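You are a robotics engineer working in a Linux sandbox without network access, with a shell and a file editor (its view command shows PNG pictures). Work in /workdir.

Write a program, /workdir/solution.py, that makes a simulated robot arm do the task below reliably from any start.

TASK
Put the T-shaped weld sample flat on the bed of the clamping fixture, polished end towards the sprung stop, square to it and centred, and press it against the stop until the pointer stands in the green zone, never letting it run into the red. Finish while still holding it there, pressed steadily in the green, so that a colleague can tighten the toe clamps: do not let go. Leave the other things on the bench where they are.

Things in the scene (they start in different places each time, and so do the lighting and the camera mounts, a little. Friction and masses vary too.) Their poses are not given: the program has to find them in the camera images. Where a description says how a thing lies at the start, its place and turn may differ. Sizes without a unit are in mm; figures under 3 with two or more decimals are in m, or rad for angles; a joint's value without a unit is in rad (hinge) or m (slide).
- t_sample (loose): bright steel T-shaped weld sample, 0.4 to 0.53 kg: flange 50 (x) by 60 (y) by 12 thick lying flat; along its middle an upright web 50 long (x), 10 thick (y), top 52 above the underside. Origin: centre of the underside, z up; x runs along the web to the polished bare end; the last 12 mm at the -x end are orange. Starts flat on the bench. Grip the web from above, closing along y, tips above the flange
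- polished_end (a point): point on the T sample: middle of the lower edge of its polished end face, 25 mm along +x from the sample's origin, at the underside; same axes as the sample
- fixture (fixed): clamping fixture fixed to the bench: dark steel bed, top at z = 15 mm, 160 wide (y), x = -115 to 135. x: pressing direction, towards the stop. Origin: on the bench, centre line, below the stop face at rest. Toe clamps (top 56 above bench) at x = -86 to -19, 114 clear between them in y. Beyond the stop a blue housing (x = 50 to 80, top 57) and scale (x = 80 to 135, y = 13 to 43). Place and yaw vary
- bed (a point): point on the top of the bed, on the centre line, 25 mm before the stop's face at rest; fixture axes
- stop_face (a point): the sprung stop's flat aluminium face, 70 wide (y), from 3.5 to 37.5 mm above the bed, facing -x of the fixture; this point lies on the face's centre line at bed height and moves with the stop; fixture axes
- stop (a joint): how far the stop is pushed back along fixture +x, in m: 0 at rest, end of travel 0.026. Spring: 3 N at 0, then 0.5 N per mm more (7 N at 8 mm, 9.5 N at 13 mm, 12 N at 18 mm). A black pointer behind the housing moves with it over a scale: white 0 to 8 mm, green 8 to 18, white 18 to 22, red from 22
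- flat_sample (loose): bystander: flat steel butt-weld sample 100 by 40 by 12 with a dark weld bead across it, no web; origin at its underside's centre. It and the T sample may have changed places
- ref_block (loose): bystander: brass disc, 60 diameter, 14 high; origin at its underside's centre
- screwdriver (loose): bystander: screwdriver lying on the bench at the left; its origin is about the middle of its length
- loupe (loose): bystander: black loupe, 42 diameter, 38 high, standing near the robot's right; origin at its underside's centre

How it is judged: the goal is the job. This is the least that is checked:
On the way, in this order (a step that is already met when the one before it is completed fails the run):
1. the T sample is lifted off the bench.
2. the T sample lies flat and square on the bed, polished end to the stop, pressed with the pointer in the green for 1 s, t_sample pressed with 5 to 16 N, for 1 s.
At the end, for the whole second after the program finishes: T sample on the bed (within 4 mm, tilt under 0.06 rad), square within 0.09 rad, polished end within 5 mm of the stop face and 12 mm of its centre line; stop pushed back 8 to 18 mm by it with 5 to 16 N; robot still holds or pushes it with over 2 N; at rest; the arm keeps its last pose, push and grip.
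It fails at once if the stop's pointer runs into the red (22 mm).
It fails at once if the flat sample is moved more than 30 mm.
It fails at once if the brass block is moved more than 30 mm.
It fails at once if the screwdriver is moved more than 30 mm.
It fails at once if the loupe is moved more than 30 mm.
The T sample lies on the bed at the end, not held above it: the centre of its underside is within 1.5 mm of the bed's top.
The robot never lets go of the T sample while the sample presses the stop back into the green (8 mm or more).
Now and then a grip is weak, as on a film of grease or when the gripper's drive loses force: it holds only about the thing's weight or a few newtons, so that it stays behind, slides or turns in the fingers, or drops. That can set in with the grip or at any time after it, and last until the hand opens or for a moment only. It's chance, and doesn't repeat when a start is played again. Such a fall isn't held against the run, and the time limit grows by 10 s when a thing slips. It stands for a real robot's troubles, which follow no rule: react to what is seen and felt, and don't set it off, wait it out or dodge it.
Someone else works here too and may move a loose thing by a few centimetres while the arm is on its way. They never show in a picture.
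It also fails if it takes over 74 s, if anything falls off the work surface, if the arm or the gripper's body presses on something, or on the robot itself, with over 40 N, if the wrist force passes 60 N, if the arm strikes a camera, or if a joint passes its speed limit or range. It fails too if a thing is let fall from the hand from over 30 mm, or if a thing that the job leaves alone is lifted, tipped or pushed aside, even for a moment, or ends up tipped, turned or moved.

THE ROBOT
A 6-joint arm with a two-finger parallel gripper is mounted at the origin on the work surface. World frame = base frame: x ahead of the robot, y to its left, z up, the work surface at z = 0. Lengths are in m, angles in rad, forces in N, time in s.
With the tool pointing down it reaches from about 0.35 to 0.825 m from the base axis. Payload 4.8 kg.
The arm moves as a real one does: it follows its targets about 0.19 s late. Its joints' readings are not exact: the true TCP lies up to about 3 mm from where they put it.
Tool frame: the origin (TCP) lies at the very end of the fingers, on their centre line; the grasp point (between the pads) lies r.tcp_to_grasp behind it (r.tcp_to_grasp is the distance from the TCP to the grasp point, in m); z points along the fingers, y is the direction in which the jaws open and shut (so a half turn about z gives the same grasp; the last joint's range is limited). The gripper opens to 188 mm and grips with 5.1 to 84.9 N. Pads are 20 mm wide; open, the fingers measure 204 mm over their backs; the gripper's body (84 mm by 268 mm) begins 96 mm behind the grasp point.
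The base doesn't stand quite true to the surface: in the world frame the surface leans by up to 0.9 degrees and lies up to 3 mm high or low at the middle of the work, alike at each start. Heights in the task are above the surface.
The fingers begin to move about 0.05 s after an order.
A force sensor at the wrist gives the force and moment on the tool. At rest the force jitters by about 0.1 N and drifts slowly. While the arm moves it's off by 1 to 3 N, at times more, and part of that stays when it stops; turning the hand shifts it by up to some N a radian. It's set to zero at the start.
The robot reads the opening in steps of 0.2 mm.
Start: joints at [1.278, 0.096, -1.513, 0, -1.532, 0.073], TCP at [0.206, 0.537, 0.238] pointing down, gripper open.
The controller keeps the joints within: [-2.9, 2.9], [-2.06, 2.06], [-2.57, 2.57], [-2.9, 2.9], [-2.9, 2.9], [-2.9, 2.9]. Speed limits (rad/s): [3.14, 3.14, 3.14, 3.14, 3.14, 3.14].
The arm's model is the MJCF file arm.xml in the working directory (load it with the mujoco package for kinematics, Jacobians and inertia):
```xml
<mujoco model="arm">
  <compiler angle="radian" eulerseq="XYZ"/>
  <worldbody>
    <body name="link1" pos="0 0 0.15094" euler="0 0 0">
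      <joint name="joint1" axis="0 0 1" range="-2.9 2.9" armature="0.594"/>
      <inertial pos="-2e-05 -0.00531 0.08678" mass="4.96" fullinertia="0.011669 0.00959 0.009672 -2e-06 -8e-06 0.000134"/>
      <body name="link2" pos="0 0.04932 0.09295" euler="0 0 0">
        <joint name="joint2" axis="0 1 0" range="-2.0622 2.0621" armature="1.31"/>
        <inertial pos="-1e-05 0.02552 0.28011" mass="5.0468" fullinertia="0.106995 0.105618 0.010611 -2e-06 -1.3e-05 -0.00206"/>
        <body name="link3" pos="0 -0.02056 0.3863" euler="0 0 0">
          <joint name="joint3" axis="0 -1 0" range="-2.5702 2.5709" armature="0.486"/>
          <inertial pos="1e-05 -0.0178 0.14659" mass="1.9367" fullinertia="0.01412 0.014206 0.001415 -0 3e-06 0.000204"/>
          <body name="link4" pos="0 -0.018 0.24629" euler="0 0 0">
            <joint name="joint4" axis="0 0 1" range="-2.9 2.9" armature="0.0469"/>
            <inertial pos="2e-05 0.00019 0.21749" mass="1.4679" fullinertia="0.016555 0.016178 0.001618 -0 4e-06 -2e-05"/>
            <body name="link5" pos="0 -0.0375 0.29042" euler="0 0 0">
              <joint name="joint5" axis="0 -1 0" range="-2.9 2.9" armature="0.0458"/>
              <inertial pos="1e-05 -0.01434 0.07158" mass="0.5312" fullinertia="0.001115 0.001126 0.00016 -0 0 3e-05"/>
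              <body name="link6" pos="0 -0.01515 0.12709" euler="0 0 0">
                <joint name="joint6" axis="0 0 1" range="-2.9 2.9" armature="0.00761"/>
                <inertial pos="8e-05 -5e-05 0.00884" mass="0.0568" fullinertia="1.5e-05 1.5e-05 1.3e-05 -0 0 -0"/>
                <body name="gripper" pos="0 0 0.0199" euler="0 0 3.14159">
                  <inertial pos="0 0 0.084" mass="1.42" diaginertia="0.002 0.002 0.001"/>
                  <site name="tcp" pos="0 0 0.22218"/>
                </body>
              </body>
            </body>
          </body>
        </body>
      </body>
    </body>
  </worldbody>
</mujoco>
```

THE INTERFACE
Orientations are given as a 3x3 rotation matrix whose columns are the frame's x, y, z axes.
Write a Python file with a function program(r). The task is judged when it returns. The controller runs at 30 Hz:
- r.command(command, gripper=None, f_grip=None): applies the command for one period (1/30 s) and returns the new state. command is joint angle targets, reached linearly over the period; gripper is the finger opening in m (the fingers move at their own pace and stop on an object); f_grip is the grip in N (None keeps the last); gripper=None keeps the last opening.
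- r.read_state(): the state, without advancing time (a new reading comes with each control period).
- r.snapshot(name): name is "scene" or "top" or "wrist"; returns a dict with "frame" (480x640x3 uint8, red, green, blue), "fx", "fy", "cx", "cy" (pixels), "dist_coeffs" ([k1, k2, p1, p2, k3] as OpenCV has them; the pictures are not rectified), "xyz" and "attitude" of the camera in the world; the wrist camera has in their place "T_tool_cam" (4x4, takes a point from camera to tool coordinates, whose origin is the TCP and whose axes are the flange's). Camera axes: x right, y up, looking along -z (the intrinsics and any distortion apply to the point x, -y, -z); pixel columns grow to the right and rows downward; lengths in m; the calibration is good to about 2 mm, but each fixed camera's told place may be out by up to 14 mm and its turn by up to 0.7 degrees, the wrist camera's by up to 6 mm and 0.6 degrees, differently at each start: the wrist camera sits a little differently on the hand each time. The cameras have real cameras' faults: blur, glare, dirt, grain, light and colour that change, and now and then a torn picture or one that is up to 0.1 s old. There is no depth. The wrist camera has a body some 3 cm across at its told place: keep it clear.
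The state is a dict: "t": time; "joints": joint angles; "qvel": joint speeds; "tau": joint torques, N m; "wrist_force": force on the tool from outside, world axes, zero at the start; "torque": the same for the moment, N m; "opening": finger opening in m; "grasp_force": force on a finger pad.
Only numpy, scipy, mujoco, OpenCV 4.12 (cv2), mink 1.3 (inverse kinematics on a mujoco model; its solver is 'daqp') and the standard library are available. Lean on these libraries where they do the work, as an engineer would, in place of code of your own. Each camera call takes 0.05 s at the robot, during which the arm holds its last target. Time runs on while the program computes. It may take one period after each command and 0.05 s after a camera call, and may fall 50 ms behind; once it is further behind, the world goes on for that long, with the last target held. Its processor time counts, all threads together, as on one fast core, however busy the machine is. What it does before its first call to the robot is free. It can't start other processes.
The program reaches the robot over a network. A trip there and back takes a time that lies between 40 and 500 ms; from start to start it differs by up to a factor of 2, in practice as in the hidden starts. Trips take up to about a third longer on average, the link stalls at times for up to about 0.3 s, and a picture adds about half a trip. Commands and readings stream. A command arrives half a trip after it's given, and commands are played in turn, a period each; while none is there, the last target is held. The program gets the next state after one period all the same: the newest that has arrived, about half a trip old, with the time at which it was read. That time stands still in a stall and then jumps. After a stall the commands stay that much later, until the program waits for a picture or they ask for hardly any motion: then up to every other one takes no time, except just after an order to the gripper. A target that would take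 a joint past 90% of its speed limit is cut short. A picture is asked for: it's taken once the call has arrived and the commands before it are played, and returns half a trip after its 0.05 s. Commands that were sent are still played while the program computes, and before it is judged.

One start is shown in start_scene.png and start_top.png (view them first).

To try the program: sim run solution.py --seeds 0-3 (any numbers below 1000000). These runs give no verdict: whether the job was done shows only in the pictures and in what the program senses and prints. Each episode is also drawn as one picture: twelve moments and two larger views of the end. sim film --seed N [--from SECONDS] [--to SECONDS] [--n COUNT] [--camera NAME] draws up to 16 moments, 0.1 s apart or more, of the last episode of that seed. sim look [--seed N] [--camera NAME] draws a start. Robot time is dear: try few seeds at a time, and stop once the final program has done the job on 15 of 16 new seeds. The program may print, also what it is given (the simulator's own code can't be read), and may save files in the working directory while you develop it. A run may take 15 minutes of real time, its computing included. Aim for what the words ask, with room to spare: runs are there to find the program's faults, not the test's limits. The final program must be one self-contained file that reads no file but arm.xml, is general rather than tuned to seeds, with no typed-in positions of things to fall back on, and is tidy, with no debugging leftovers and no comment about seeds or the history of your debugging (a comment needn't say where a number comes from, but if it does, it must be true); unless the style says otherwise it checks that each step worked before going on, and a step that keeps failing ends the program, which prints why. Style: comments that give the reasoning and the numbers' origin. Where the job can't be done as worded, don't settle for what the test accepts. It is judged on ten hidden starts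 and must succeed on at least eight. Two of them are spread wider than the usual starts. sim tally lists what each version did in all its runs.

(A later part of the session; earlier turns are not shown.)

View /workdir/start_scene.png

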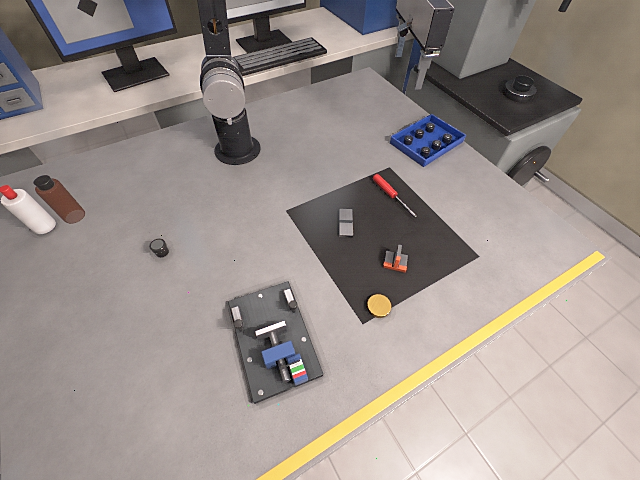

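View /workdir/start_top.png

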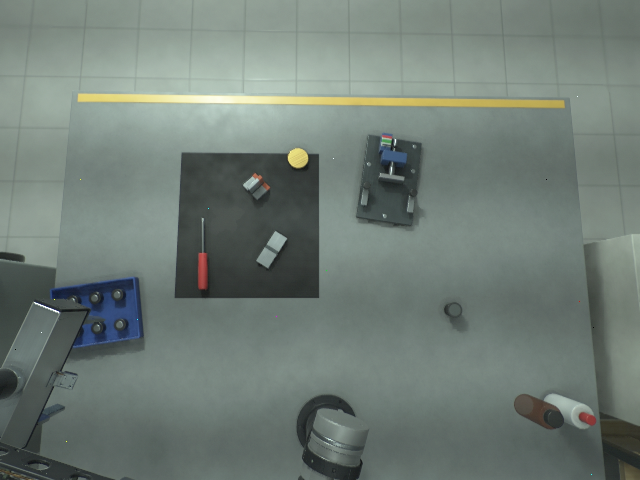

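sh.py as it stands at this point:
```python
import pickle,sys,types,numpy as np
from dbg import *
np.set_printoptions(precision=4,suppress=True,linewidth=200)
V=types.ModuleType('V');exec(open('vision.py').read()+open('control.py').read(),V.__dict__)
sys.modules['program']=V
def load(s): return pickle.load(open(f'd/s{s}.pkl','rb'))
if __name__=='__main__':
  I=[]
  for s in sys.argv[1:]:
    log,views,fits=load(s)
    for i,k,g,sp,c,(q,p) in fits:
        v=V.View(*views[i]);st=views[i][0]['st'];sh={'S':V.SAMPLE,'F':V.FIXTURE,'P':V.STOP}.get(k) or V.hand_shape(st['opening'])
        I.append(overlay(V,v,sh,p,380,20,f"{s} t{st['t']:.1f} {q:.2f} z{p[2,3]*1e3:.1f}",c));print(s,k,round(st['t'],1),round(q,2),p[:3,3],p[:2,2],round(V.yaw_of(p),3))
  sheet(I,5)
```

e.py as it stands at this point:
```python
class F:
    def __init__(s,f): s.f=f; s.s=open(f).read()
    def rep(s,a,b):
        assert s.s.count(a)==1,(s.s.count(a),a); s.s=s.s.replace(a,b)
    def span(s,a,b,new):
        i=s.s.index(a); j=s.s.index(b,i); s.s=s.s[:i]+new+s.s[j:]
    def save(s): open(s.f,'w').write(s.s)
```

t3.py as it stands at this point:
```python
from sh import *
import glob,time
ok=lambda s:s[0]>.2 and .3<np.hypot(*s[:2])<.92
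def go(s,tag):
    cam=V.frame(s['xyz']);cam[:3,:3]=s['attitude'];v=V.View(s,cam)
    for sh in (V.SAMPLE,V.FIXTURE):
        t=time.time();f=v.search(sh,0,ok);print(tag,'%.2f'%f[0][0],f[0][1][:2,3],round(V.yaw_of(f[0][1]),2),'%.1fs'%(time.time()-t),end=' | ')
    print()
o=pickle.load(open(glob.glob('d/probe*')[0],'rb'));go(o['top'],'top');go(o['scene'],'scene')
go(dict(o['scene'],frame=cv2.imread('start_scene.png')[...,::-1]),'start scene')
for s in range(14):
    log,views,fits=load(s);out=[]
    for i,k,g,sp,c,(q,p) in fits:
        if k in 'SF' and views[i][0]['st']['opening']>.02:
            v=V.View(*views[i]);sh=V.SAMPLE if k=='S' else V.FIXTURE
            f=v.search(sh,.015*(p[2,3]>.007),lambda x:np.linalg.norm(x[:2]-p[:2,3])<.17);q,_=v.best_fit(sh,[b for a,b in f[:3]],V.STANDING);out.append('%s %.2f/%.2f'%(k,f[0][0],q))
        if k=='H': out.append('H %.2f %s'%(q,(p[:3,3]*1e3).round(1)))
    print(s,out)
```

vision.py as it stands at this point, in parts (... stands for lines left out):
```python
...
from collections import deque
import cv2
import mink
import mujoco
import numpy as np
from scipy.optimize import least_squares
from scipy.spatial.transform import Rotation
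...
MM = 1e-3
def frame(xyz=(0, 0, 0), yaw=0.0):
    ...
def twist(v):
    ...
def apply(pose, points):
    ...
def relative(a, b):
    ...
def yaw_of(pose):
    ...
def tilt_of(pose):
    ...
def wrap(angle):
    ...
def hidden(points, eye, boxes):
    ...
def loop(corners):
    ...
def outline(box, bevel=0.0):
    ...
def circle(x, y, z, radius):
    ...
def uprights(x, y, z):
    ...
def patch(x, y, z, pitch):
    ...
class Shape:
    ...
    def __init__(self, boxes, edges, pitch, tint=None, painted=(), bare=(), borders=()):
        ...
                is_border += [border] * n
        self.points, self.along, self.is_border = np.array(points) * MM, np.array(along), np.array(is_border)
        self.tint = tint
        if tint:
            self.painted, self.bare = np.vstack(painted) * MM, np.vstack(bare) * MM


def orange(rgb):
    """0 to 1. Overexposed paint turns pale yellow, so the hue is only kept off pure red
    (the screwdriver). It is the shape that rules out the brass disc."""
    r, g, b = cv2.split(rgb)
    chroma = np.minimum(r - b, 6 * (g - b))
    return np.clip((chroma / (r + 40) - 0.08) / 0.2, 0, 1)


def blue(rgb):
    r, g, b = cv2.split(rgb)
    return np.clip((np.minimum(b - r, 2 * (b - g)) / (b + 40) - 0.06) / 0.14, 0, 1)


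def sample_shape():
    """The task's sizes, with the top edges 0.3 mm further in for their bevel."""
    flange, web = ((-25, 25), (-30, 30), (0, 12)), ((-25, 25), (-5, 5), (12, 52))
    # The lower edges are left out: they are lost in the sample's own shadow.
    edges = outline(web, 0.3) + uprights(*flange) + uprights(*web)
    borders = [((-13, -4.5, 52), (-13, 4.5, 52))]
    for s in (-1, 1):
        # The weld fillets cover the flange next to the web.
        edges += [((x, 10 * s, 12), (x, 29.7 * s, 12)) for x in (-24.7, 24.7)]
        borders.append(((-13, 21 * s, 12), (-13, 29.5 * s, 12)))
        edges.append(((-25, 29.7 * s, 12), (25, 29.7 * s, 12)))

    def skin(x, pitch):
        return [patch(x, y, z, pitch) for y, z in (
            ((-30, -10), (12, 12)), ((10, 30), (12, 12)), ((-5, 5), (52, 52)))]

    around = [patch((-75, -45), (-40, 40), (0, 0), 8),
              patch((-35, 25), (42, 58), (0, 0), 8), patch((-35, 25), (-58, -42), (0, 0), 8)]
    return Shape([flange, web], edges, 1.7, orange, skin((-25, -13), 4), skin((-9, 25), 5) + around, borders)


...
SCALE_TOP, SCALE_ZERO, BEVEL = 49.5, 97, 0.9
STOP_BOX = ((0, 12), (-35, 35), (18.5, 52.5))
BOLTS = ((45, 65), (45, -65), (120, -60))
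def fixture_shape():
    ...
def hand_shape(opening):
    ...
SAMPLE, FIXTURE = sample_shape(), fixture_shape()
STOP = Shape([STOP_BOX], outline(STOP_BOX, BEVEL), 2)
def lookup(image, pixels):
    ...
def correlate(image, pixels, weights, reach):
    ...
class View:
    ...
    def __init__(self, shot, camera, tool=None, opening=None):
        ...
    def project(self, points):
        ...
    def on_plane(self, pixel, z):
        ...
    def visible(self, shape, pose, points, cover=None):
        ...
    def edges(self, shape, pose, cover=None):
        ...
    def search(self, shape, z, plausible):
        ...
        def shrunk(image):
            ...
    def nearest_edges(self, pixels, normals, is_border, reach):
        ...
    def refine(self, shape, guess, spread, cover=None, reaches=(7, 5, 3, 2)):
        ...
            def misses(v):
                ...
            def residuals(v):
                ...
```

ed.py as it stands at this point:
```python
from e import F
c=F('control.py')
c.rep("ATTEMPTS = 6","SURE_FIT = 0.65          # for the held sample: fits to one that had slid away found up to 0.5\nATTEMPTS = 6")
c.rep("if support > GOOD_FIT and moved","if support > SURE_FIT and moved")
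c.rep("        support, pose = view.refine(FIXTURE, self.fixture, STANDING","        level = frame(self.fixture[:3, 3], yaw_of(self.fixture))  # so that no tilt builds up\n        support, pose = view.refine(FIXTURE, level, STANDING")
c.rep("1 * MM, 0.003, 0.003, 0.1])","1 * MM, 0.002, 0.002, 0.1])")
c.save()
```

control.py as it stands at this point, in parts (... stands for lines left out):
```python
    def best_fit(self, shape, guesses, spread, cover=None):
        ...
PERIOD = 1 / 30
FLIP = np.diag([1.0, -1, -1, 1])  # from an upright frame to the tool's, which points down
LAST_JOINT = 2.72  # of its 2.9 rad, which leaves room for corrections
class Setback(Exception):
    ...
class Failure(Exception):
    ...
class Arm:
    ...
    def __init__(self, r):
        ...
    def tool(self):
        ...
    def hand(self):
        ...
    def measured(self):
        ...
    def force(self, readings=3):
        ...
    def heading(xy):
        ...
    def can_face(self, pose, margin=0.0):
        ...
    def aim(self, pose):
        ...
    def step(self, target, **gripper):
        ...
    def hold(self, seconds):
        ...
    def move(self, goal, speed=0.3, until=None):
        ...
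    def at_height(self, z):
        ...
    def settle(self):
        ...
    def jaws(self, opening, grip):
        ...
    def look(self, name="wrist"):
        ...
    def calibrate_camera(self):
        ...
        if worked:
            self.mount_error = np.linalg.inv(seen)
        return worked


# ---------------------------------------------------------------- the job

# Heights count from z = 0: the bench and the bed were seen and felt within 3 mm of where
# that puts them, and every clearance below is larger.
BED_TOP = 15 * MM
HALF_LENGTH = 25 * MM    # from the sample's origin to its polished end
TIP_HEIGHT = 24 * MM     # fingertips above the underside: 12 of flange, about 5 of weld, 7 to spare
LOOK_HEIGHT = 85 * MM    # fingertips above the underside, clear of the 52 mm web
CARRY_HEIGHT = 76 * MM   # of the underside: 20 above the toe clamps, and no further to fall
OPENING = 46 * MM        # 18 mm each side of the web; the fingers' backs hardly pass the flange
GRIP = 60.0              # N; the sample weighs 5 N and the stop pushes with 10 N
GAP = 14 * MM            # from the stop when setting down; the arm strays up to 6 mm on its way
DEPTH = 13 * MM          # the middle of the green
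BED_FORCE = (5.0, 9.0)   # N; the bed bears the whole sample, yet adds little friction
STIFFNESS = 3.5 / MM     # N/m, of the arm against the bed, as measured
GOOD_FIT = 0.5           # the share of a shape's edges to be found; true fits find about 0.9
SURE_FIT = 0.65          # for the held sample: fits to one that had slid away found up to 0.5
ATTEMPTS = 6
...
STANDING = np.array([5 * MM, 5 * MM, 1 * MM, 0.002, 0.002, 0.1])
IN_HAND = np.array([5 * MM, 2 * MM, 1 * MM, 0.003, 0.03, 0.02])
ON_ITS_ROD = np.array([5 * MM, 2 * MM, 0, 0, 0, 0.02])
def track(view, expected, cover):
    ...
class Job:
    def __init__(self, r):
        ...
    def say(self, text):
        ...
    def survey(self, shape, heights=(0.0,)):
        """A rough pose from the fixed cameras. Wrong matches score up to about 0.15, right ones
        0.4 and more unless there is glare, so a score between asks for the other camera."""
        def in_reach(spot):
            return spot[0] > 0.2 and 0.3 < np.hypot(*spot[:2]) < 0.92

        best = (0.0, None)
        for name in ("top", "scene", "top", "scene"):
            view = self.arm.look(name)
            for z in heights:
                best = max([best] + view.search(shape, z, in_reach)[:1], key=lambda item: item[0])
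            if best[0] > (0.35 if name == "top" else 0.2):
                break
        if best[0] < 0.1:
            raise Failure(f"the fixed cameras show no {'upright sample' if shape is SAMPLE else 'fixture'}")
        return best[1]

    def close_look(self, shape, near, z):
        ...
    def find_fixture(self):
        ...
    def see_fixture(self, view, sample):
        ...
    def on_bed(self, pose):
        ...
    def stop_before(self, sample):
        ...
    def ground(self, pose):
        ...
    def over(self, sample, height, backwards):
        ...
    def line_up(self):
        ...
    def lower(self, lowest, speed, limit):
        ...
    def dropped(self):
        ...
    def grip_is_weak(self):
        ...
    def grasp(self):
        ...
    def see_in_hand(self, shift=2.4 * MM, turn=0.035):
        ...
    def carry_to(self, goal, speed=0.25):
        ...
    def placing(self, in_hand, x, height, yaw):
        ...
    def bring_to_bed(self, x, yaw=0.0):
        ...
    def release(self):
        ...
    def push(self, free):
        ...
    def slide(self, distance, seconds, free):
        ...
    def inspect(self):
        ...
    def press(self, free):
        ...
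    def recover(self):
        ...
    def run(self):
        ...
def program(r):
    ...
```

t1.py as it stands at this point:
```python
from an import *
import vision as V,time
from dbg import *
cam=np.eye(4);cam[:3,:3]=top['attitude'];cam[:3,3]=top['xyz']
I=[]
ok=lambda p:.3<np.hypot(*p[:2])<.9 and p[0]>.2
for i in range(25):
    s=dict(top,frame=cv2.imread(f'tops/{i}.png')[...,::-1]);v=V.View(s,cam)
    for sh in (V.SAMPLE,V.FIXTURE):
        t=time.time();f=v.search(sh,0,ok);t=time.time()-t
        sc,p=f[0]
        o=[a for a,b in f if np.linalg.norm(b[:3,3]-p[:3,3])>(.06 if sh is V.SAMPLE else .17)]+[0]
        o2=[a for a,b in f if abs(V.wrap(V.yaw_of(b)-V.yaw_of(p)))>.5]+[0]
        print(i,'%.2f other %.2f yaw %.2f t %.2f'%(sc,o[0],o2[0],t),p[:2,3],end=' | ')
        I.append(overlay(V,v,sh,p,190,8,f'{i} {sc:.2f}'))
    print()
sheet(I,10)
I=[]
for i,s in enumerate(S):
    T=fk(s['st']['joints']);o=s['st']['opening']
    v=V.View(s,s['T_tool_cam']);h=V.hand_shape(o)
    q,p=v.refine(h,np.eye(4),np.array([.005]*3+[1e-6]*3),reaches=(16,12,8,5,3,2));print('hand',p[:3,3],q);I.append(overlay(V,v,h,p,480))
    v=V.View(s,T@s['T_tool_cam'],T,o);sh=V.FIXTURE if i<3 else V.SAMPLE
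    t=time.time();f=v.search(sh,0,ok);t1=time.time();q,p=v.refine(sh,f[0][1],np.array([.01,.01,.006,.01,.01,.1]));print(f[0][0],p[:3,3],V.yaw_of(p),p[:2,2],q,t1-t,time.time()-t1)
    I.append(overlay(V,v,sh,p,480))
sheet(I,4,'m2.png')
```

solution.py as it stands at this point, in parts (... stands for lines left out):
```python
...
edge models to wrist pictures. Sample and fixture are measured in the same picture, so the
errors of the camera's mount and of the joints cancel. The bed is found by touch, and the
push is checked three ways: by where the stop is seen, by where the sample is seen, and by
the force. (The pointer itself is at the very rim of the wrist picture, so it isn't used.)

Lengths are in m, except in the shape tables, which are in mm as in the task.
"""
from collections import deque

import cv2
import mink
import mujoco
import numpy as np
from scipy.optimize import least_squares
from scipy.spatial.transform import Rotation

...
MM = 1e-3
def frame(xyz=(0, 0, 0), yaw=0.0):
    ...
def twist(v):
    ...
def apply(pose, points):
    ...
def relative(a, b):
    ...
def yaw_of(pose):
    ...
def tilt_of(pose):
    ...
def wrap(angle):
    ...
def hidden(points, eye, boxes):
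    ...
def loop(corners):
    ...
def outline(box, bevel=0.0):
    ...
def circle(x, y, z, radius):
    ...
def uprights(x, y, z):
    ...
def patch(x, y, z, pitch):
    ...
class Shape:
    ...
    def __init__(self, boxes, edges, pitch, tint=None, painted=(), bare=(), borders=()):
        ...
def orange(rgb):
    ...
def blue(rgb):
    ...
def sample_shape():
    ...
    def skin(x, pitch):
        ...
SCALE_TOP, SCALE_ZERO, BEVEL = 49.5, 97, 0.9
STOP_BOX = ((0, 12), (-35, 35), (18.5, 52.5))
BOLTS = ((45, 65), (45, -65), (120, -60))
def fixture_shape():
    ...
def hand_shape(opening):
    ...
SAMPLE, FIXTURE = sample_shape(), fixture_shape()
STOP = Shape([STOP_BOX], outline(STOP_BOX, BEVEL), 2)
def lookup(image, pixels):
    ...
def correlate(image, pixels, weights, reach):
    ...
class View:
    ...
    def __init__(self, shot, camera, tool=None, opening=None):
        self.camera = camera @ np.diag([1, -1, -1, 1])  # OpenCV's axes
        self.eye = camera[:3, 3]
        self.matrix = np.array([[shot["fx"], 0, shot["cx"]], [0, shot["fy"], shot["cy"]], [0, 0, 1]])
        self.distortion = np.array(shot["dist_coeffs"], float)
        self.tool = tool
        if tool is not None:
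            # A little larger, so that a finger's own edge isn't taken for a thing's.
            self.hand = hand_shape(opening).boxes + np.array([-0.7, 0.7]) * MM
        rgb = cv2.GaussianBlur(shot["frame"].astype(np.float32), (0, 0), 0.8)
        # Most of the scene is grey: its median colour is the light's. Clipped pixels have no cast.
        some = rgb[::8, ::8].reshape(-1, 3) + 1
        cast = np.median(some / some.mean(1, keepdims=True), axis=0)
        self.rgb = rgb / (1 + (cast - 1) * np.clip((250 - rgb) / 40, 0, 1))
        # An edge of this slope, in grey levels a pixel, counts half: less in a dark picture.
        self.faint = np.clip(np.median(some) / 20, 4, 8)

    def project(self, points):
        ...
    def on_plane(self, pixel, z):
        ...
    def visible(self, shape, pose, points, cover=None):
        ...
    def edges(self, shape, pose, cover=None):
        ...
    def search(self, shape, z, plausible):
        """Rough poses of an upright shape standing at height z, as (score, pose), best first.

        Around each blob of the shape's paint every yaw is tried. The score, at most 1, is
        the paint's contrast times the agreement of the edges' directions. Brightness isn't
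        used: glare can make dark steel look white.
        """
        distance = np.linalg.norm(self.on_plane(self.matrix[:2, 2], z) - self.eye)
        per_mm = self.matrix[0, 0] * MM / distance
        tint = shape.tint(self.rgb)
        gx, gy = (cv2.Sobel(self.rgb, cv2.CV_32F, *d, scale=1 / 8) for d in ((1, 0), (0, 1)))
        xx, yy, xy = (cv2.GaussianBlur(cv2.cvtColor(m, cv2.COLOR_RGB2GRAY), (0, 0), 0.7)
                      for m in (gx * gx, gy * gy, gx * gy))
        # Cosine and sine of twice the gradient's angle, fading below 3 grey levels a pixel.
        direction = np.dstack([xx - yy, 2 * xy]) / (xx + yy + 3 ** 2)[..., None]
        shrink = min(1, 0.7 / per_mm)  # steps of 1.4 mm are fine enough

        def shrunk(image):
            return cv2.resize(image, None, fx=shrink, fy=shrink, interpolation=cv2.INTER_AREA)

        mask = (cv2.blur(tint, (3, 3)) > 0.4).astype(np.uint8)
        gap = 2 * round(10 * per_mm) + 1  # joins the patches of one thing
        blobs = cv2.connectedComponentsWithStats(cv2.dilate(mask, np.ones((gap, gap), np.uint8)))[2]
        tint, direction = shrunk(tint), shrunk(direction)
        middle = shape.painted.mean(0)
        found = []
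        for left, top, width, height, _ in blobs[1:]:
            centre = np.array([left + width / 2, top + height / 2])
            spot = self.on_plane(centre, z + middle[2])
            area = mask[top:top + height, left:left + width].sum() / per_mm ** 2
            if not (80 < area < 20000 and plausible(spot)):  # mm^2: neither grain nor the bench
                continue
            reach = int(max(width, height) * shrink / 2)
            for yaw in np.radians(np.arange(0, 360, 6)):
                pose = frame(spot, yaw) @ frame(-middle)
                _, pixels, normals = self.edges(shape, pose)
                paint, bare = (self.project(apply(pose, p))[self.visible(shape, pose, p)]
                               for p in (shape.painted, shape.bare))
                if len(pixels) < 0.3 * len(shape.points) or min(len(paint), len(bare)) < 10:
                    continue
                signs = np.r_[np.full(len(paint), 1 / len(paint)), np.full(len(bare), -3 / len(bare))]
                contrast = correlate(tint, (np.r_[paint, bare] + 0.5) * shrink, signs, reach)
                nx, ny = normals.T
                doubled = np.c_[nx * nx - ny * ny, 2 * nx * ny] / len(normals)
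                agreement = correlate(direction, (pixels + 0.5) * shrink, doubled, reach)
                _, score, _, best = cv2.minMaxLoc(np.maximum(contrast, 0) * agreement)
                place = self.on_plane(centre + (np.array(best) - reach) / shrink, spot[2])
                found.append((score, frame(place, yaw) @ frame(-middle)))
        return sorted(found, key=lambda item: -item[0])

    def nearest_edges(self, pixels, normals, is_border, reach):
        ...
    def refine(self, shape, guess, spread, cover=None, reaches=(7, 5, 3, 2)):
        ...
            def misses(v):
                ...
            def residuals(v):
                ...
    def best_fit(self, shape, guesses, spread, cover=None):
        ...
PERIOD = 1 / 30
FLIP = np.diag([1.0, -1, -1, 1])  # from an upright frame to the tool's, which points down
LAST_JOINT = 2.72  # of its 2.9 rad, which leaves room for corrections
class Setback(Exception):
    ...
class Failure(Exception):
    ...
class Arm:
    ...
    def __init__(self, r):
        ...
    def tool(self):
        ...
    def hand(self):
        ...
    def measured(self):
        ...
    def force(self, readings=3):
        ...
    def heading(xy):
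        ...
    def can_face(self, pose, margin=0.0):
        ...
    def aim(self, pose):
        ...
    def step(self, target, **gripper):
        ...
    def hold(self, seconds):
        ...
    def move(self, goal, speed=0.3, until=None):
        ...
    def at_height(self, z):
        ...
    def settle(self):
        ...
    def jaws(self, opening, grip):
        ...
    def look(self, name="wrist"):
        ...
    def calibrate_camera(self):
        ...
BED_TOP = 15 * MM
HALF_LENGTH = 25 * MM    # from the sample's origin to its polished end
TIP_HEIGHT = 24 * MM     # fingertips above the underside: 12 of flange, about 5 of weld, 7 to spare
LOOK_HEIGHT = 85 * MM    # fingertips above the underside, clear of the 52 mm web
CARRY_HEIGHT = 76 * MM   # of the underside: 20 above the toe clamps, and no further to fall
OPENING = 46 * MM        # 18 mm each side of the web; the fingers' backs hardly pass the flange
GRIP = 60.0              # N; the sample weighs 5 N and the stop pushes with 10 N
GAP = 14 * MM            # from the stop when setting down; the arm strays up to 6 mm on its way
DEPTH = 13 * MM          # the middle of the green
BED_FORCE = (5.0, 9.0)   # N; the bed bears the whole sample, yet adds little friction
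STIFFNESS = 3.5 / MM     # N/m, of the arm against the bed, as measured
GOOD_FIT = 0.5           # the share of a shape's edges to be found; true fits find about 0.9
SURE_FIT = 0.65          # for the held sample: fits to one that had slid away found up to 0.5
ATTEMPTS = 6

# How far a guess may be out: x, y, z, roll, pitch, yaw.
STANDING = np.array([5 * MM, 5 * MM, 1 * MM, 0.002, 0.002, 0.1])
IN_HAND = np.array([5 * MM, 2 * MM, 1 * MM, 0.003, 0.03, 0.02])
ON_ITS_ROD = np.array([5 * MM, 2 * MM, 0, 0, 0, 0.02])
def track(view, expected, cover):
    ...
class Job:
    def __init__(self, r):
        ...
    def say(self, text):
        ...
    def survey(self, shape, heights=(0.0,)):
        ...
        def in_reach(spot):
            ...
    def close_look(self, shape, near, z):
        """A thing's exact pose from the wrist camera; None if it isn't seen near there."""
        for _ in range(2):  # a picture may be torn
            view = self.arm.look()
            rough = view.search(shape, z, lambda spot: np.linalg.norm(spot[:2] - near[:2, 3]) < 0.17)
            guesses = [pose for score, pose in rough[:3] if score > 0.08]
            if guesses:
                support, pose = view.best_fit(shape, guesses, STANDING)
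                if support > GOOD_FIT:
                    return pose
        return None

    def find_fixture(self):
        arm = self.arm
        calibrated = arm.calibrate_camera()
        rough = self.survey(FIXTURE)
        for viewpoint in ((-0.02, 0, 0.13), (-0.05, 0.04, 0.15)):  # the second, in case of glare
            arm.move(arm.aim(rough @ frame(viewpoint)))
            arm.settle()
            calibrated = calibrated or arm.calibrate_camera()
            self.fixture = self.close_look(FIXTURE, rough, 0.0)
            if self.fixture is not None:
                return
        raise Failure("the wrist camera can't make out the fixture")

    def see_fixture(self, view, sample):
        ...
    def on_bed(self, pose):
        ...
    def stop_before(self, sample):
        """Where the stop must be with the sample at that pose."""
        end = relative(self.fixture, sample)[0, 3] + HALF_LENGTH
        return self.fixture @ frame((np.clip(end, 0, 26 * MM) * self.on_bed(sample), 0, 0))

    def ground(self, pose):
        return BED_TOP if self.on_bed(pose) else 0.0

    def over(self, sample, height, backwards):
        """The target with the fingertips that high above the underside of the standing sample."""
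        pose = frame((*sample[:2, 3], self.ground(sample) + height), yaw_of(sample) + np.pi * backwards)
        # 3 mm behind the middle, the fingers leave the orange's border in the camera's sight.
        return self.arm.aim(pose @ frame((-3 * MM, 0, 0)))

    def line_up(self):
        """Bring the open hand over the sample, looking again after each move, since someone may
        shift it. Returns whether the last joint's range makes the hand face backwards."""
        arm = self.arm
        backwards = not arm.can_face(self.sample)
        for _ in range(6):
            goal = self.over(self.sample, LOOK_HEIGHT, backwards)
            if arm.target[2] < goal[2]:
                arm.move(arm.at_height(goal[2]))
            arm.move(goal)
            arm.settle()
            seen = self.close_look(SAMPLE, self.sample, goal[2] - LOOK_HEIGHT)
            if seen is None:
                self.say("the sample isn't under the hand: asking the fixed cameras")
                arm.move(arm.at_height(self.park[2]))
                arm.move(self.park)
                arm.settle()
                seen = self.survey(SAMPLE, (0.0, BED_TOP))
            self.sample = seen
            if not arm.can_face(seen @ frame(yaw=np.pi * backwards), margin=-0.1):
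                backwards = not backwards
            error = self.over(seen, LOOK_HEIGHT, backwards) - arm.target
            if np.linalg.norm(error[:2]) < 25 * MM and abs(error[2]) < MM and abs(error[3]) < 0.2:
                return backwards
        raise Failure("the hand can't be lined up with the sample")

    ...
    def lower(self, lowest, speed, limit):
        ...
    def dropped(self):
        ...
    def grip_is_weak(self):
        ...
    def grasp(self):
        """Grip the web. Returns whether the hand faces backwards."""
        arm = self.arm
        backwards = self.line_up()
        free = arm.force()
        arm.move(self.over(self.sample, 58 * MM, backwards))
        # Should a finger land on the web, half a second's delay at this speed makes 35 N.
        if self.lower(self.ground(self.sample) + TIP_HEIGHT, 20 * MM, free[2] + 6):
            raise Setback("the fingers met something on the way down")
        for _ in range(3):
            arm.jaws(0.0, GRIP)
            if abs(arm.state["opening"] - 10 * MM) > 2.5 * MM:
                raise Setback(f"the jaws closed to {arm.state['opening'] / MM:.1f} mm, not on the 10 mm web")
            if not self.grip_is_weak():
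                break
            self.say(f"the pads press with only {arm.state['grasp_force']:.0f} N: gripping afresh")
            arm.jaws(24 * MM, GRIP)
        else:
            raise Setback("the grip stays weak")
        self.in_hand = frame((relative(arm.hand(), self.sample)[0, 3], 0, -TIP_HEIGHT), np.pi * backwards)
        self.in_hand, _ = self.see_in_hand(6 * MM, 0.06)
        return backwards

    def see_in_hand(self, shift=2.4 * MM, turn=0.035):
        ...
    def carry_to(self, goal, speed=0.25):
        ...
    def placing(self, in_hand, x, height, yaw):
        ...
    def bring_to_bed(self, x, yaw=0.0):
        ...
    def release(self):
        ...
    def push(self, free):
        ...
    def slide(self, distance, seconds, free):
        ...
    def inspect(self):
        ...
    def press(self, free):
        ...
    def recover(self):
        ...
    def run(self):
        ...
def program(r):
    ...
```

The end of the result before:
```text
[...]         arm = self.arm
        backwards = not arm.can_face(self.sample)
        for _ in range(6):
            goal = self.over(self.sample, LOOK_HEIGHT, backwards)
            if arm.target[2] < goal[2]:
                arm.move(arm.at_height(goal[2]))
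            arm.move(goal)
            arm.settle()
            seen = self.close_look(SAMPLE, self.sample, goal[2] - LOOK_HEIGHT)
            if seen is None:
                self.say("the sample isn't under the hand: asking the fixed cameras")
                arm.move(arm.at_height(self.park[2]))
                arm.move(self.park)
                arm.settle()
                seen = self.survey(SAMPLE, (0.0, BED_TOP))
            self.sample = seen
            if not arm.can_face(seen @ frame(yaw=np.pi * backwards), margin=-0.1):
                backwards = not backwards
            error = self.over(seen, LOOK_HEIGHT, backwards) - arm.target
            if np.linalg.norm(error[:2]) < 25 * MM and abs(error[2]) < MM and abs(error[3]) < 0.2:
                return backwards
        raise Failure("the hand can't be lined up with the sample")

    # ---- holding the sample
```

```bash
cd /workdir; cat > t4.py <<'E'
from sh import *
import glob
o=pickle.load(open(glob.glob('d/probe*')[0],'rb'));log,views,fits=load(0);I=[]
def mk(s):
    cam=V.frame(s['xyz']);cam[:3,:3]=s['attitude'];return V.View(s,cam)
f=[f for f in fits if f[1]=='S'][0]
for v in (mk(o['top']),mk(o['scene']),V.View(*views[f[0]])):
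    p=v.search(V.SAMPLE,0,lambda s:np.linalg.norm(s[:2]-[.58,.15])<.08)[0][1]
    I.append(overlay(V,v,V.SAMPLE,p,400,10));print(V.lookup(v.rgb,v.project(V.apply(p,V.SAMPLE.painted[1::5]))[None]).round().tolist())
    v.rgb=np.dstack([V.orange(v.rgb)*255]*3);I.append(overlay(V,v,V.SAMPLE,p,400,10))
sheet(I[::2]+I[1::2],3)
E
python t4.py
```

View /workdir/m.png

```text
[[[149.0, 116.0, 111.0], [140.0, 114.0, 110.0], [163.0, 122.0, 115.0], [156.0, 121.0, 115.0], [151.0, 120.0, 116.0], [166.0, 126.0, 121.0], [174.0, 125.0, 117.0]]]
[[[179.0, 118.0, 107.0], [166.0, 103.0, 98.0], [159.0, 112.0, 107.0], [166.0, 102.0, 98.0], [118.0, 73.0, 72.0], [224.0, 142.0, 128.0], [191.0, 126.0, 110.0]]]
[[[178.0, 192.0, 209.0], [214.0, 174.0, 164.0], [238.0, 157.0, 128.0], [251.0, 239.0, 206.0], [251.0, 245.0, 222.0], [249.0, 246.0, 232.0], [251.0, 245.0, 219.0]]]
```

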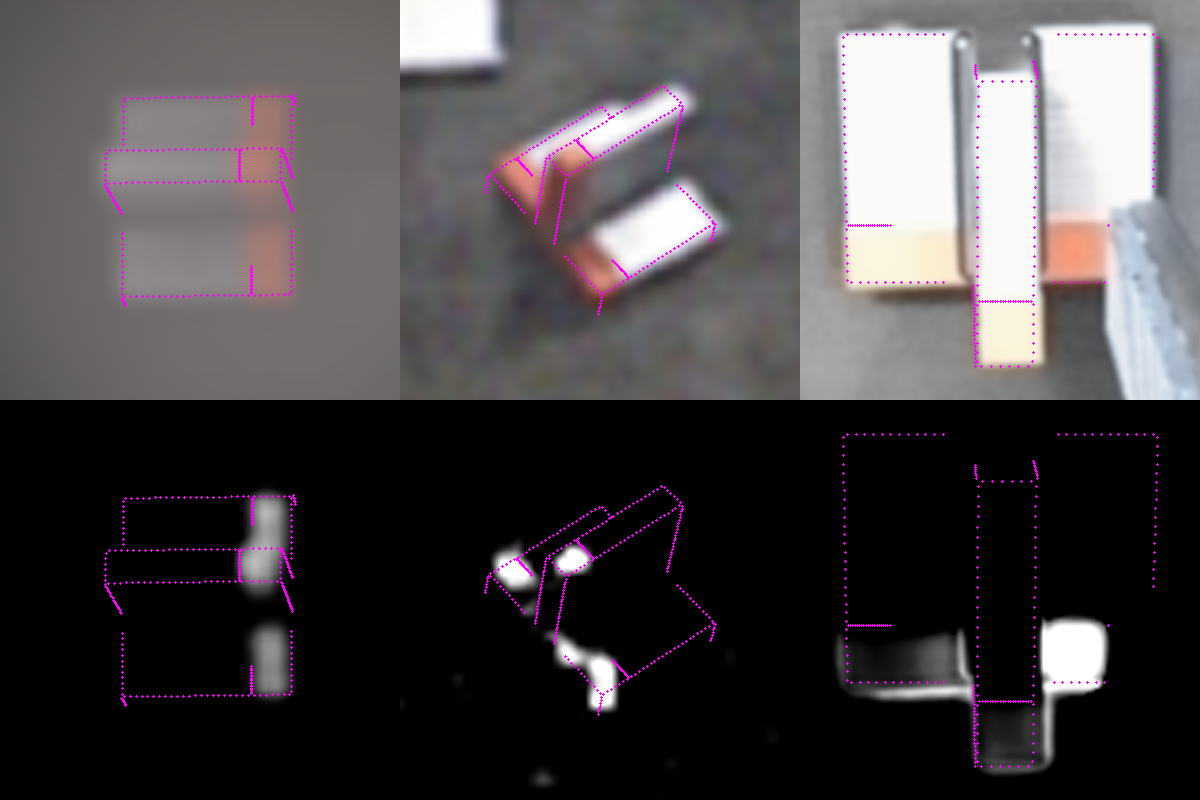

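```bash
cd /workdir; cat > ed.py <<'E'
from e import F
v=F('vision.py')
v.span("def orange","def blue",'''def orange(rgb):
    """0 to 1. With the light, the paint ranges from nearly red to pale yellow, so any warm
    colour counts. It is the shape that rules out the screwdriver and the brass disc."""
    r, g, b = cv2.split(rgb)
    chroma = np.minimum(r - b, 6 * (g - b + 6))
    chroma *= 1 + np.clip((np.minimum(r, g) - 225) / 15, 0, 1)  # overexposure leaves little colour
    return np.clip((chroma / (r + 40) - 0.07) / 0.15, 0, 1)


''');v.save()
c=F('control.py');c.rep("Wrong matches score up to about 0.15, right ones","Wrong matches score up to about 0.2, right ones");c.rep("else 0.2):","else 0.25):");c.rep("within 3 mm of where\n# that","within about 3 mm of\n# where that");c.rep("# for the held sample: fits to one that had slid away found up to 0.5","# for the held sample, whose side edges still fit when it has slid away");c.save()
E
python ed.py; python t3.py; cat > t5.py <<'E'
from sh import *
import time
ok=lambda s:s[0]>.2 and .3<np.hypot(*s[:2])<.92
top=pickle.load(open('d/p0.pkl','rb'))[0]
for i in range(25):
    s=dict(top,frame=cv2.imread(f'tops/{i}.png')[...,::-1]);cam=V.frame(s['xyz']);cam[:3,:3]=s['attitude'];t=time.time();f=V.View(s,cam).search(V.SAMPLE,0,ok)
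    o=[a for a,b in f if np.linalg.norm(b[:3,3]-f[0][1][:3,3])>.06]+[0];print(i,'%.2f/%.2f %.1fs'%(f[0][0],o[0],time.time()-t),end=' | ')
E
python t5.py
```

```text
top 0.44 [0.5946 0.1487] 1.57 0.9s | top 0.66 [ 0.6082 -0.2587] -0.31 0.4s | 
scene 0.35 [0.5713 0.1525] 1.68 0.9s | scene 0.67 [ 0.5914 -0.2594] -0.31 0.8s | 
start scene 0.54 [0.6511 0.2077] 2.41 0.7s | start scene 0.55 [ 0.6676 -0.1872] -0.1 0.9s | 
0 ['H 0.69 [-1.6  1.8 -4.2]', 'F 0.63/0.93', 'S 0.44/0.90']
1 ['H 0.73 [-0.8 -3.9 -2.5]', 'F 0.43/0.91', 'S 0.63/0.99']
2 ['H 0.71 [-2.9  0.9  0.9]', 'F 0.31/0.84', 'S 0.34/0.93']
3 ['H 0.87 [ 1.9  0.  -3.8]', 'F 0.39/0.88', 'S 0.62/0.90', 'S 0.76/0.99', 'S 0.65/0.97', 'S 0.64/0.94']
4 ['H 0.79 [2.8 0.5 2.3]', 'F 0.61/0.92', 'S 0.72/1.00']
5 ['H 0.91 [5.9 1.2 1.8]', 'F 0.67/0.93', 'S 0.70/0.96']
6 ['H 0.84 [ 1.   1.7 -5.2]', 'F 0.53/0.93', 'S 0.75/0.99']
7 ['H 0.76 [ 1.3 -0.9 -3.2]', 'F 0.44/0.84', 'S 0.76/0.96', 'S 0.70/0.91']
8 ['H 0.71 [ 0.2 -2.6 -0. ]', 'F 0.55/0.95', 'S 0.74/0.93', 'S 0.74/0.96']
9 ['H 0.83 [ 1.9  2.5 -2.2]', 'F 0.57/0.89', 'S 0.77/0.92', 'S 0.77/0.98']
10 ['H 0.89 [-1.6 -3.5  0.2]', 'F 0.60/0.87', 'S 0.70/0.97']
11 ['H 0.89 [-3.   1.5 -0.3]', 'F 0.57/0.88', 'S 0.83/0.91', 'S 0.72/0.95']
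12 ['H 0.87 [ 3.4 -1.  -4.7]', 'F 0.51/0.89', 'S 0.63/0.97', 'S 0.73/0.96', 'S 0.74/1.00']
13 ['H 0.84 [ 1.7  3.1 -3. ]', 'F 0.61/0.89', 'S 0.30/0.50', 'S 0.81/0.99', 'S 0.78/0.97']
0 0.34/0.09 1.0s | 1 0.42/0.08 0.7s | 2 0.39/0.05 0.8s | 3 0.34/0.04 0.8s | 4 0.43/0.06 0.9s | 5 0.44/0.04 0.7s | 6 0.50/0.05 0.7s | 7 0.48/0.06 0.8s | 8 0.40/0.05 1.0s | 9 0.50/0.04 0.8s | 10 0.38/0.06 0.8s | 11 0.43/0.03 0.8s | 12 0.54/0.03 0.8s | 13 0.41/0.04 0.8s | 14 0.42/0.05 0.8s | 15 0.51/0.03 0.8s | 16 0.42/0.05 1.0s | 17 0.53/0.04 1.1s | 18 0.51/0.01 0.5s | 19 0.51/0.04 0.8s | 20 0.55/0.06 1.0s | 21 0.48/0.05 0.8s | 22 0.47/0.09 1.0s | 23 0.44/0.03 0.8s | 24 0.47/0.04 1.0s |
```

```bash
cd /workdir; sed -i 's/skin((-9, 25), 5)/skin((-4, 25), 5)/' vision.py; cat > t4.py <<'E'
from sh import *
I=[]
for s in (13,2):
    log,views,fits=load(s);f=[f for f in fits if f[1]=='S'][0];v=V.View(*views[f[0]])
    R=v.search(V.SAMPLE,0,lambda s:np.linalg.norm(s[:2]-f[5][1][:2,3])<.17);p=R[0][1]
    for a,b in R[:5]: print(round(a,2),(b-f[5][1])[:2,3],V.yaw_of(b)-V.yaw_of(f[5][1]),v.refine(V.SAMPLE,b,V.STANDING)[0])
    I.append(overlay(V,v,V.SAMPLE,p,450,80))
    v.rgb=np.dstack([V.orange(v.rgb)*255]*3);I.append(overlay(V,v,V.SAMPLE,p,450,80))
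sheet(I,4)
E
python t4.py
```

View /workdir/m.png

```text
0.3 [ 0.0117 -0.0482] -0.6484460326481329 0.4215863526583573
0.26 [ 0.0133 -0.0431] -0.5437262775284731 0.36817919344529954
0.25 [ 0.0108 -0.049 ] -0.7531657877677926 0.49878848894950606
0.06 [ 0.1656 -0.0146] -2.11452260432337 0.227757572926589
0.06 [ 0.1814 -0.0053] -1.3814843184857513 0.2487469302578854
0.34 [ 0.0003 -0.0013] -0.054072457273953156 0.9262893251780134
0.33 [ 0.0009 -0.0018] 0.05064729784570665 0.9301750624851878
0.25 [-0.0272 -0.0252] -3.0909453557440867 0.4739860361060006
0.23 [0.0005 0.0006] 0.15536705296536646 0.9190093406861207
0.22 [-0.0296 -0.0246] -3.195665110863746 0.44962477190840683
```

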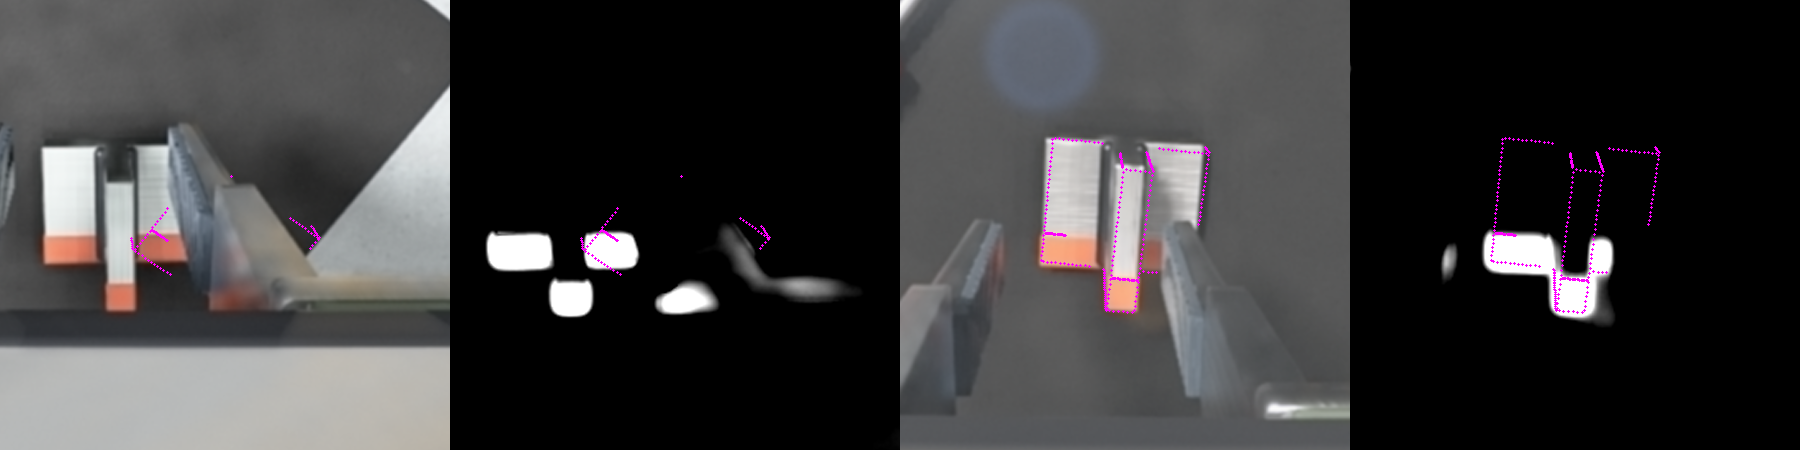

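```bash
cd /workdir; cat > ed.py <<'E'
from e import F
v=F('vision.py');c=F('control.py')
v.rep("        tint = shape.tint(self.rgb)\n","""        tint = shape.tint(self.rgb)
        for box in self.hand:  # the bright fingers mirror the paint
            corners = self.project(apply(self.tool, list(product(*box))))
            cv2.fillConvexPoly(tint, cv2.convexHull(corners.astype(np.int32)), 0)
""")
v.rep("from collections import deque\n","from collections import deque\nfrom itertools import product\n")
v.rep("        self.tool = tool\n","        self.tool, self.hand = tool, []\n")
v.rep("(0, 0), 0.7)\n","(0, 0), max(0.7, per_mm))\n")
c.rep("rough[:3] if score > 0.08]","rough[:4] if score > 0.08]")
c.rep("                if support > GOOD_FIT:\n                    return pose","                if support > SURE_FIT:\n                    return pose")
c.rep("GOOD_FIT = 0.5           # the share of a shape's edges to be found; true fits find about 0.9","GOOD_FIT = 0.5           # share of a shape's edges to be found where it is known to be")
c.rep("# for the held sample, whose side edges still fit when it has slid away","# and where it may not be: true fits find about 0.9, wrong ones up to 0.5")
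c.rep("def over(self, sample, height, backwards):","def over(self, sample, height, backwards, behind):")
c.rep('''that high above the underside of the standing sample."""''','''that high above the standing sample's underside, and
        that far behind its middle."""''')
c.rep("        # 3 mm behind the middle, the fingers leave the orange's border in the camera's sight.\n","")
c.rep("frame((-3 * MM, 0, 0)))","frame((-behind, 0, 0)))")
c.rep("        for _ in range(6):\n            goal = self.over(self.sample, LOOK_HEIGHT, backwards)","        behind = 20 * MM  # so that the fingers don't hide it\n        for _ in range(6):\n            goal = self.over(self.sample, LOOK_HEIGHT, backwards, behind)")
c.rep("self.over(seen, LOOK_HEIGHT, backwards)","self.over(seen, LOOK_HEIGHT, backwards, behind)")
c.rep("        arm.move(self.over(self.sample, 58 * MM, backwards))","        # 3 mm behind the middle, the fingers leave the orange's border in the camera's sight.\n        arm.move(self.over(self.sample, 60 * MM, backwards, 3 * MM), 0.06)")
c.rep("Wrong matches score up to about 0.2, right ones\n        0.4 and more unless there is glare, so a score between asks for the other camera.","Wrong matches score up to about 0.1, right ones\n        about 0.5, or less with glare or dirt, so a score between asks for the other camera.")
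c.rep("else 0.25):","else 0.2):")
c.rep("            if self.fixture is not None:\n                return\n","            if self.fixture is not None:\n                if not calibrated:  # the jaws' opening has room for the error\n                    self.say(\"the fingers can't be made out: going by the wrist camera's told place\")\n                return\n")
v.save();c.save()
E
python ed.py; python t3.py; python t5.py; echo; cat vision.py control.py | grep -v DBG > solution.py; python -m pyflakes solution.py; awk 'length>112' solution.py; sim run solution.py --seeds 100-103
```

```text
top 0.44 [0.5946 0.1487] 1.57 0.7s | top 0.66 [ 0.6082 -0.2587] -0.31 0.3s | 
scene 0.35 [0.5713 0.1525] 1.68 0.6s | scene 0.67 [ 0.5914 -0.2594] -0.31 0.7s | 
start scene 0.54 [0.6511 0.2077] 2.41 0.6s | start scene 0.55 [ 0.6676 -0.1872] -0.1 0.7s | 
0 ['H 0.69 [-1.6  1.8 -4.2]', 'F 0.69/0.93', 'S 0.42/0.90']
1 ['H 0.73 [-0.8 -3.9 -2.5]', 'F 0.49/0.91', 'S 0.63/0.99']
2 ['H 0.71 [-2.9  0.9  0.9]', 'F 0.32/0.84', 'S 0.40/0.93']
3 ['H 0.87 [ 1.9  0.  -3.8]', 'F 0.46/0.87', 'S 0.61/0.90', 'S 0.72/0.99', 'S 0.62/0.97', 'S 0.63/0.94']
4 ['H 0.79 [2.8 0.5 2.3]', 'F 0.67/0.92', 'S 0.78/1.00']
5 ['H 0.91 [5.9 1.2 1.8]', 'F 0.71/0.93', 'S 0.69/0.96']
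6 ['H 0.84 [ 1.   1.7 -5.2]', 'F 0.60/0.93', 'S 0.70/0.99']
7 ['H 0.76 [ 1.3 -0.9 -3.2]', 'F 0.48/0.85', 'S 0.73/0.96', 'S 0.69/0.91']
8 ['H 0.71 [ 0.2 -2.6 -0. ]', 'F 0.60/0.95', 'S 0.74/0.93', 'S 0.65/0.96']
9 ['H 0.83 [ 1.9  2.5 -2.2]', 'F 0.62/0.89', 'S 0.76/0.91', 'S 0.74/0.98']
10 ['H 0.89 [-1.6 -3.5  0.2]', 'F 0.66/0.88', 'S 0.68/0.97']
11 ['H 0.89 [-3.   1.5 -0.3]', 'F 0.64/0.88', 'S 0.79/0.91', 'S 0.74/0.95']
12 ['H 0.87 [ 3.4 -1.  -4.7]', 'F 0.57/0.89', 'S 0.60/0.97', 'S 0.74/0.96', 'S 0.76/1.00']
13 ['H 0.84 [ 1.7  3.1 -3. ]', 'F 0.64/0.89', 'S 0.73/0.94', 'S 0.79/0.99', 'S 0.77/0.97']
0 0.34/0.10 1.0s | 1 0.42/0.08 0.8s | 2 0.39/0.05 0.8s | 3 0.34/0.04 0.7s | 4 0.43/0.06 1.0s | 5 0.44/0.05 0.8s | 6 0.50/0.06 0.9s | 7 0.48/0.06 0.9s | 8 0.40/0.05 1.0s | 9 0.50/0.06 0.8s | 10 0.39/0.06 0.8s | 11 0.43/0.04 0.8s | 12 0.54/0.05 0.8s | 13 0.41/0.05 0.8s | 14 0.42/0.05 0.8s | 15 0.51/0.03 0.8s | 16 0.42/0.05 0.8s | 17 0.53/0.04 1.0s | 18 0.51/0.02 0.5s | 19 0.51/0.04 0.8s | 20 0.55/0.08 1.0s | 21 0.48/0.07 0.8s | 22 0.47/0.08 1.0s | 23 0.44/0.03 0.8s | 24 0.47/0.04 1.0s | 
seed 100: ran (31.18 s, 2.89 s of it while the program computed)
  peaks (forces smoothed over 0.04 s; joint_speed as a share of its limit): {'wrist_N': 12.34, 'joint_speed': 0.48}
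  printed:
     13.5 s  gripped
     22.9 s  on the bed
     29.7 s  stop at 12.8 mm, pushed with 9.9 to 11.4 N, 9.9 N on the bed
     29.7 s  done: holding the sample in the green
seed 101: ran (30.71 s, 3.62 s of it while the program computed)
  peaks (forces smoothed over 0.04 s; joint_speed as a share of its limit): {'wrist_N': 11.76, 'joint_speed': 0.64}
  printed:
     13.2 s  gripped
     22.5 s  on the bed
     29.2 s  stop at 12.7 mm, pushed with 9.0 to 10.0 N, 4.6 N on the bed
     29.2 s  done: holding the sample in the green
seed 102: ran (61.92 s, 5.22 s of it while the program computed)
  peaks (forces smoothed over 0.04 s; joint_speed as a share of its limit): {'wrist_N': 10.94, 'joint_speed': 0.65}; upsets: ['t_sample was moved 26 mm at 8.4 s']
  printed:
     15.8 s  gripped backwards: laying the sample down to change the grip
     35.2 s  gripped
     42.6 s  setback: the bed can't be felt through the sample
     49.4 s  gripped
     53.8 s  on the bed
     60.4 s  stop at 13.6 mm, pushed with 10.6 to 11.2 N, 6.0 N on the bed
     60.4 s  done: holding the sample in the green
seed 103: ran (32.0 s, 3.41 s of it while the program computed)
  peaks (forces smoothed over 0.04 s; joint_speed as a share of its limit): {'wrist_N': 11.89, 'joint_speed': 0.35}; upsets: ['t_sample was moved 18 mm at 3.2 s']
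  printed:
     14.5 s  gripped
     23.9 s  on the bed
     30.5 s  stop at 14.2 mm, pushed with 10.9 to 11.7 N, 6.1 N on the bed
     30.5 s  done: holding the sample in the green
seed 100 drawn, picture: /workdir/pics/film_22_100.png
seed 101 drawn, picture: /workdir/pics/film_22_101.png
seed 102 drawn, picture: /workdir/pics/film_22_102.png
seed 103 drawn, picture: /workdir/pics/film_22_103.png
4 run
```

```bash
cd /workdir; sim film --seed 102 --from 35 --to 43.5 --n 12 --camera wrist | tee o; cp $(grep -o '/workdir/pics/[^ ]*png' o) m.png
```

View /workdir/m.png

```text
picture: /workdir/pics/part_0_102.png
```

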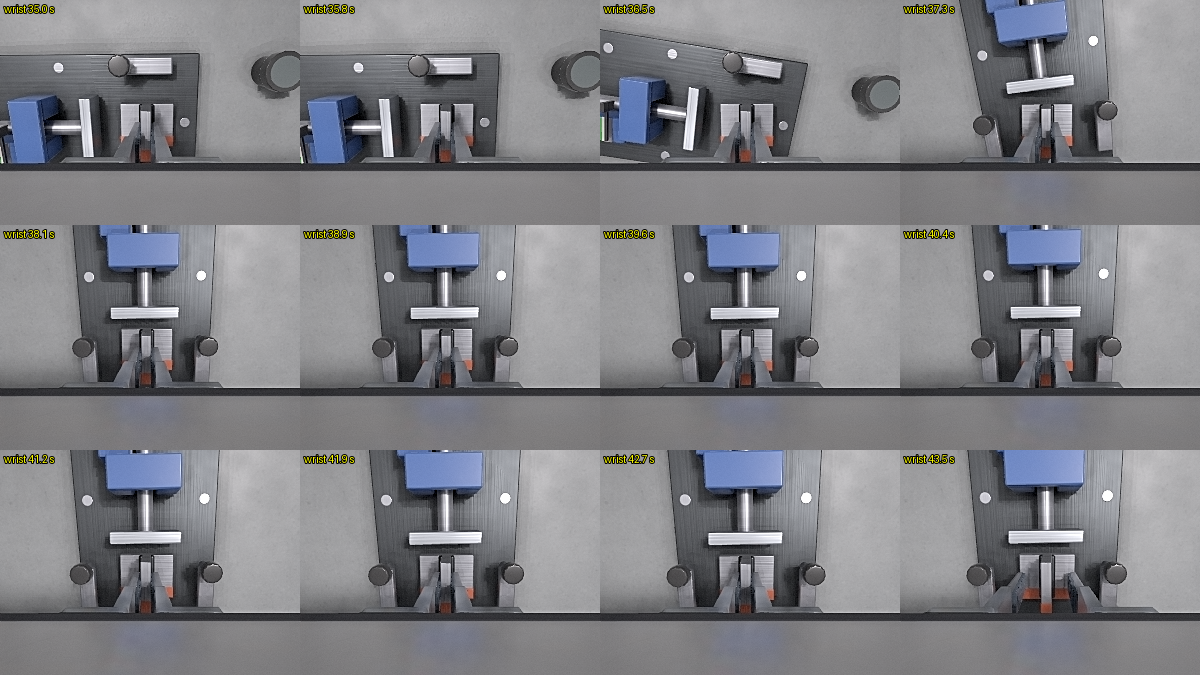

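```bash
cd /workdir; sim run solution.py --seeds 104-109
```

```text
seed 104: ran (31.1 s, 3.09 s of it while the program computed)
  peaks (forces smoothed over 0.04 s; joint_speed as a share of its limit): {'wrist_N': 11.55, 'joint_speed': 0.48}
  printed:
     13.0 s  gripped
     22.7 s  on the bed
     29.6 s  stop at 13.6 mm, pushed with 9.7 to 10.6 N, 5.7 N on the bed
     29.6 s  done: holding the sample in the green
seed 105: ran (31.27 s, 3.65 s of it while the program computed)
  peaks (forces smoothed over 0.04 s; joint_speed as a share of its limit): {'wrist_N': 12.43, 'joint_speed': 0.31}; upsets: ['t_sample was moved 29 mm at 7.7 s']
  printed:
     13.6 s  gripped
     23.0 s  on the bed
     29.8 s  stop at 14.1 mm, pushed with 8.8 to 10.0 N, 4.4 N on the bed
     29.8 s  done: holding the sample in the green
seed 106: ran (31.61 s, 3.5 s of it while the program computed)
  peaks (forces smoothed over 0.04 s; joint_speed as a share of its limit): {'wrist_N': 11.99, 'joint_speed': 0.65}
  printed:
     13.8 s  gripped
     23.5 s  on the bed
     30.1 s  stop at 12.8 mm, pushed with 10.3 to 11.1 N, 9.5 N on the bed
     30.1 s  done: holding the sample in the green
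seed 107: ran (32.85 s, 3.62 s of it while the program computed)
  peaks (forces smoothed over 0.04 s; joint_speed as a share of its limit): {'wrist_N': 10.95, 'joint_speed': 0.4}
  printed:
     14.0 s  gripped
     24.6 s  on the bed
     31.3 s  stop at 13.1 mm, pushed with 9.7 to 10.8 N, 4.8 N on the bed
     31.3 s  done: holding the sample in the green
seed 108: ran (31.47 s, 3.65 s of it while the program computed)
  peaks (forces smoothed over 0.04 s; joint_speed as a share of its limit): {'wrist_N': 11.98, 'joint_speed': 0.3}; upsets: ['t_sample was moved 27 mm at 4.0 s']
  printed:
     14.0 s  gripped
     23.2 s  on the bed
     30.0 s  stop at 13.0 mm, pushed with 10.4 to 11.3 N, 9.9 N on the bed
     30.0 s  done: holding the sample in the green
seed 109: stopped at 74.00 s: out of time (74.0 s, 5.58 s of it while the program computed)
  peaks (forces smoothed over 0.04 s; joint_speed as a share of its limit): {'wrist_N': 10.51, 'joint_speed': 0.65}
  printed:
     12.8 s  gripped backwards: laying the sample down to change the grip
     30.4 s  gripped
     35.7 s  on the bed
     40.8 s  setback: the sample has moved in the fingers (2.5 mm, 0.00 rad, 95% of its edges found)
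     48.9 s  gripped
     51.3 s  setback: the sample has moved in the fingers (2.7 mm, 0.00 rad, 91% of its edges found)
     61.0 s  gripped
     65.4 s  on the bed
     70.4 s  setback: the sample has moved in the fingers (2.5 mm, 0.01 rad, 93% of its edges found)
seed 104 drawn, picture: /workdir/pics/film_28_104.png
seed 105 drawn, picture: /workdir/pics/film_28_105.png
seed 106 drawn, picture: /workdir/pics/film_28_106.png
seed 107 drawn, picture: /workdir/pics/film_28_107.png
seed 108 drawn, picture: /workdir/pics/film_28_108.png
seed 109 drawn, picture: /workdir/pics/film_28_109.png
6 run
```

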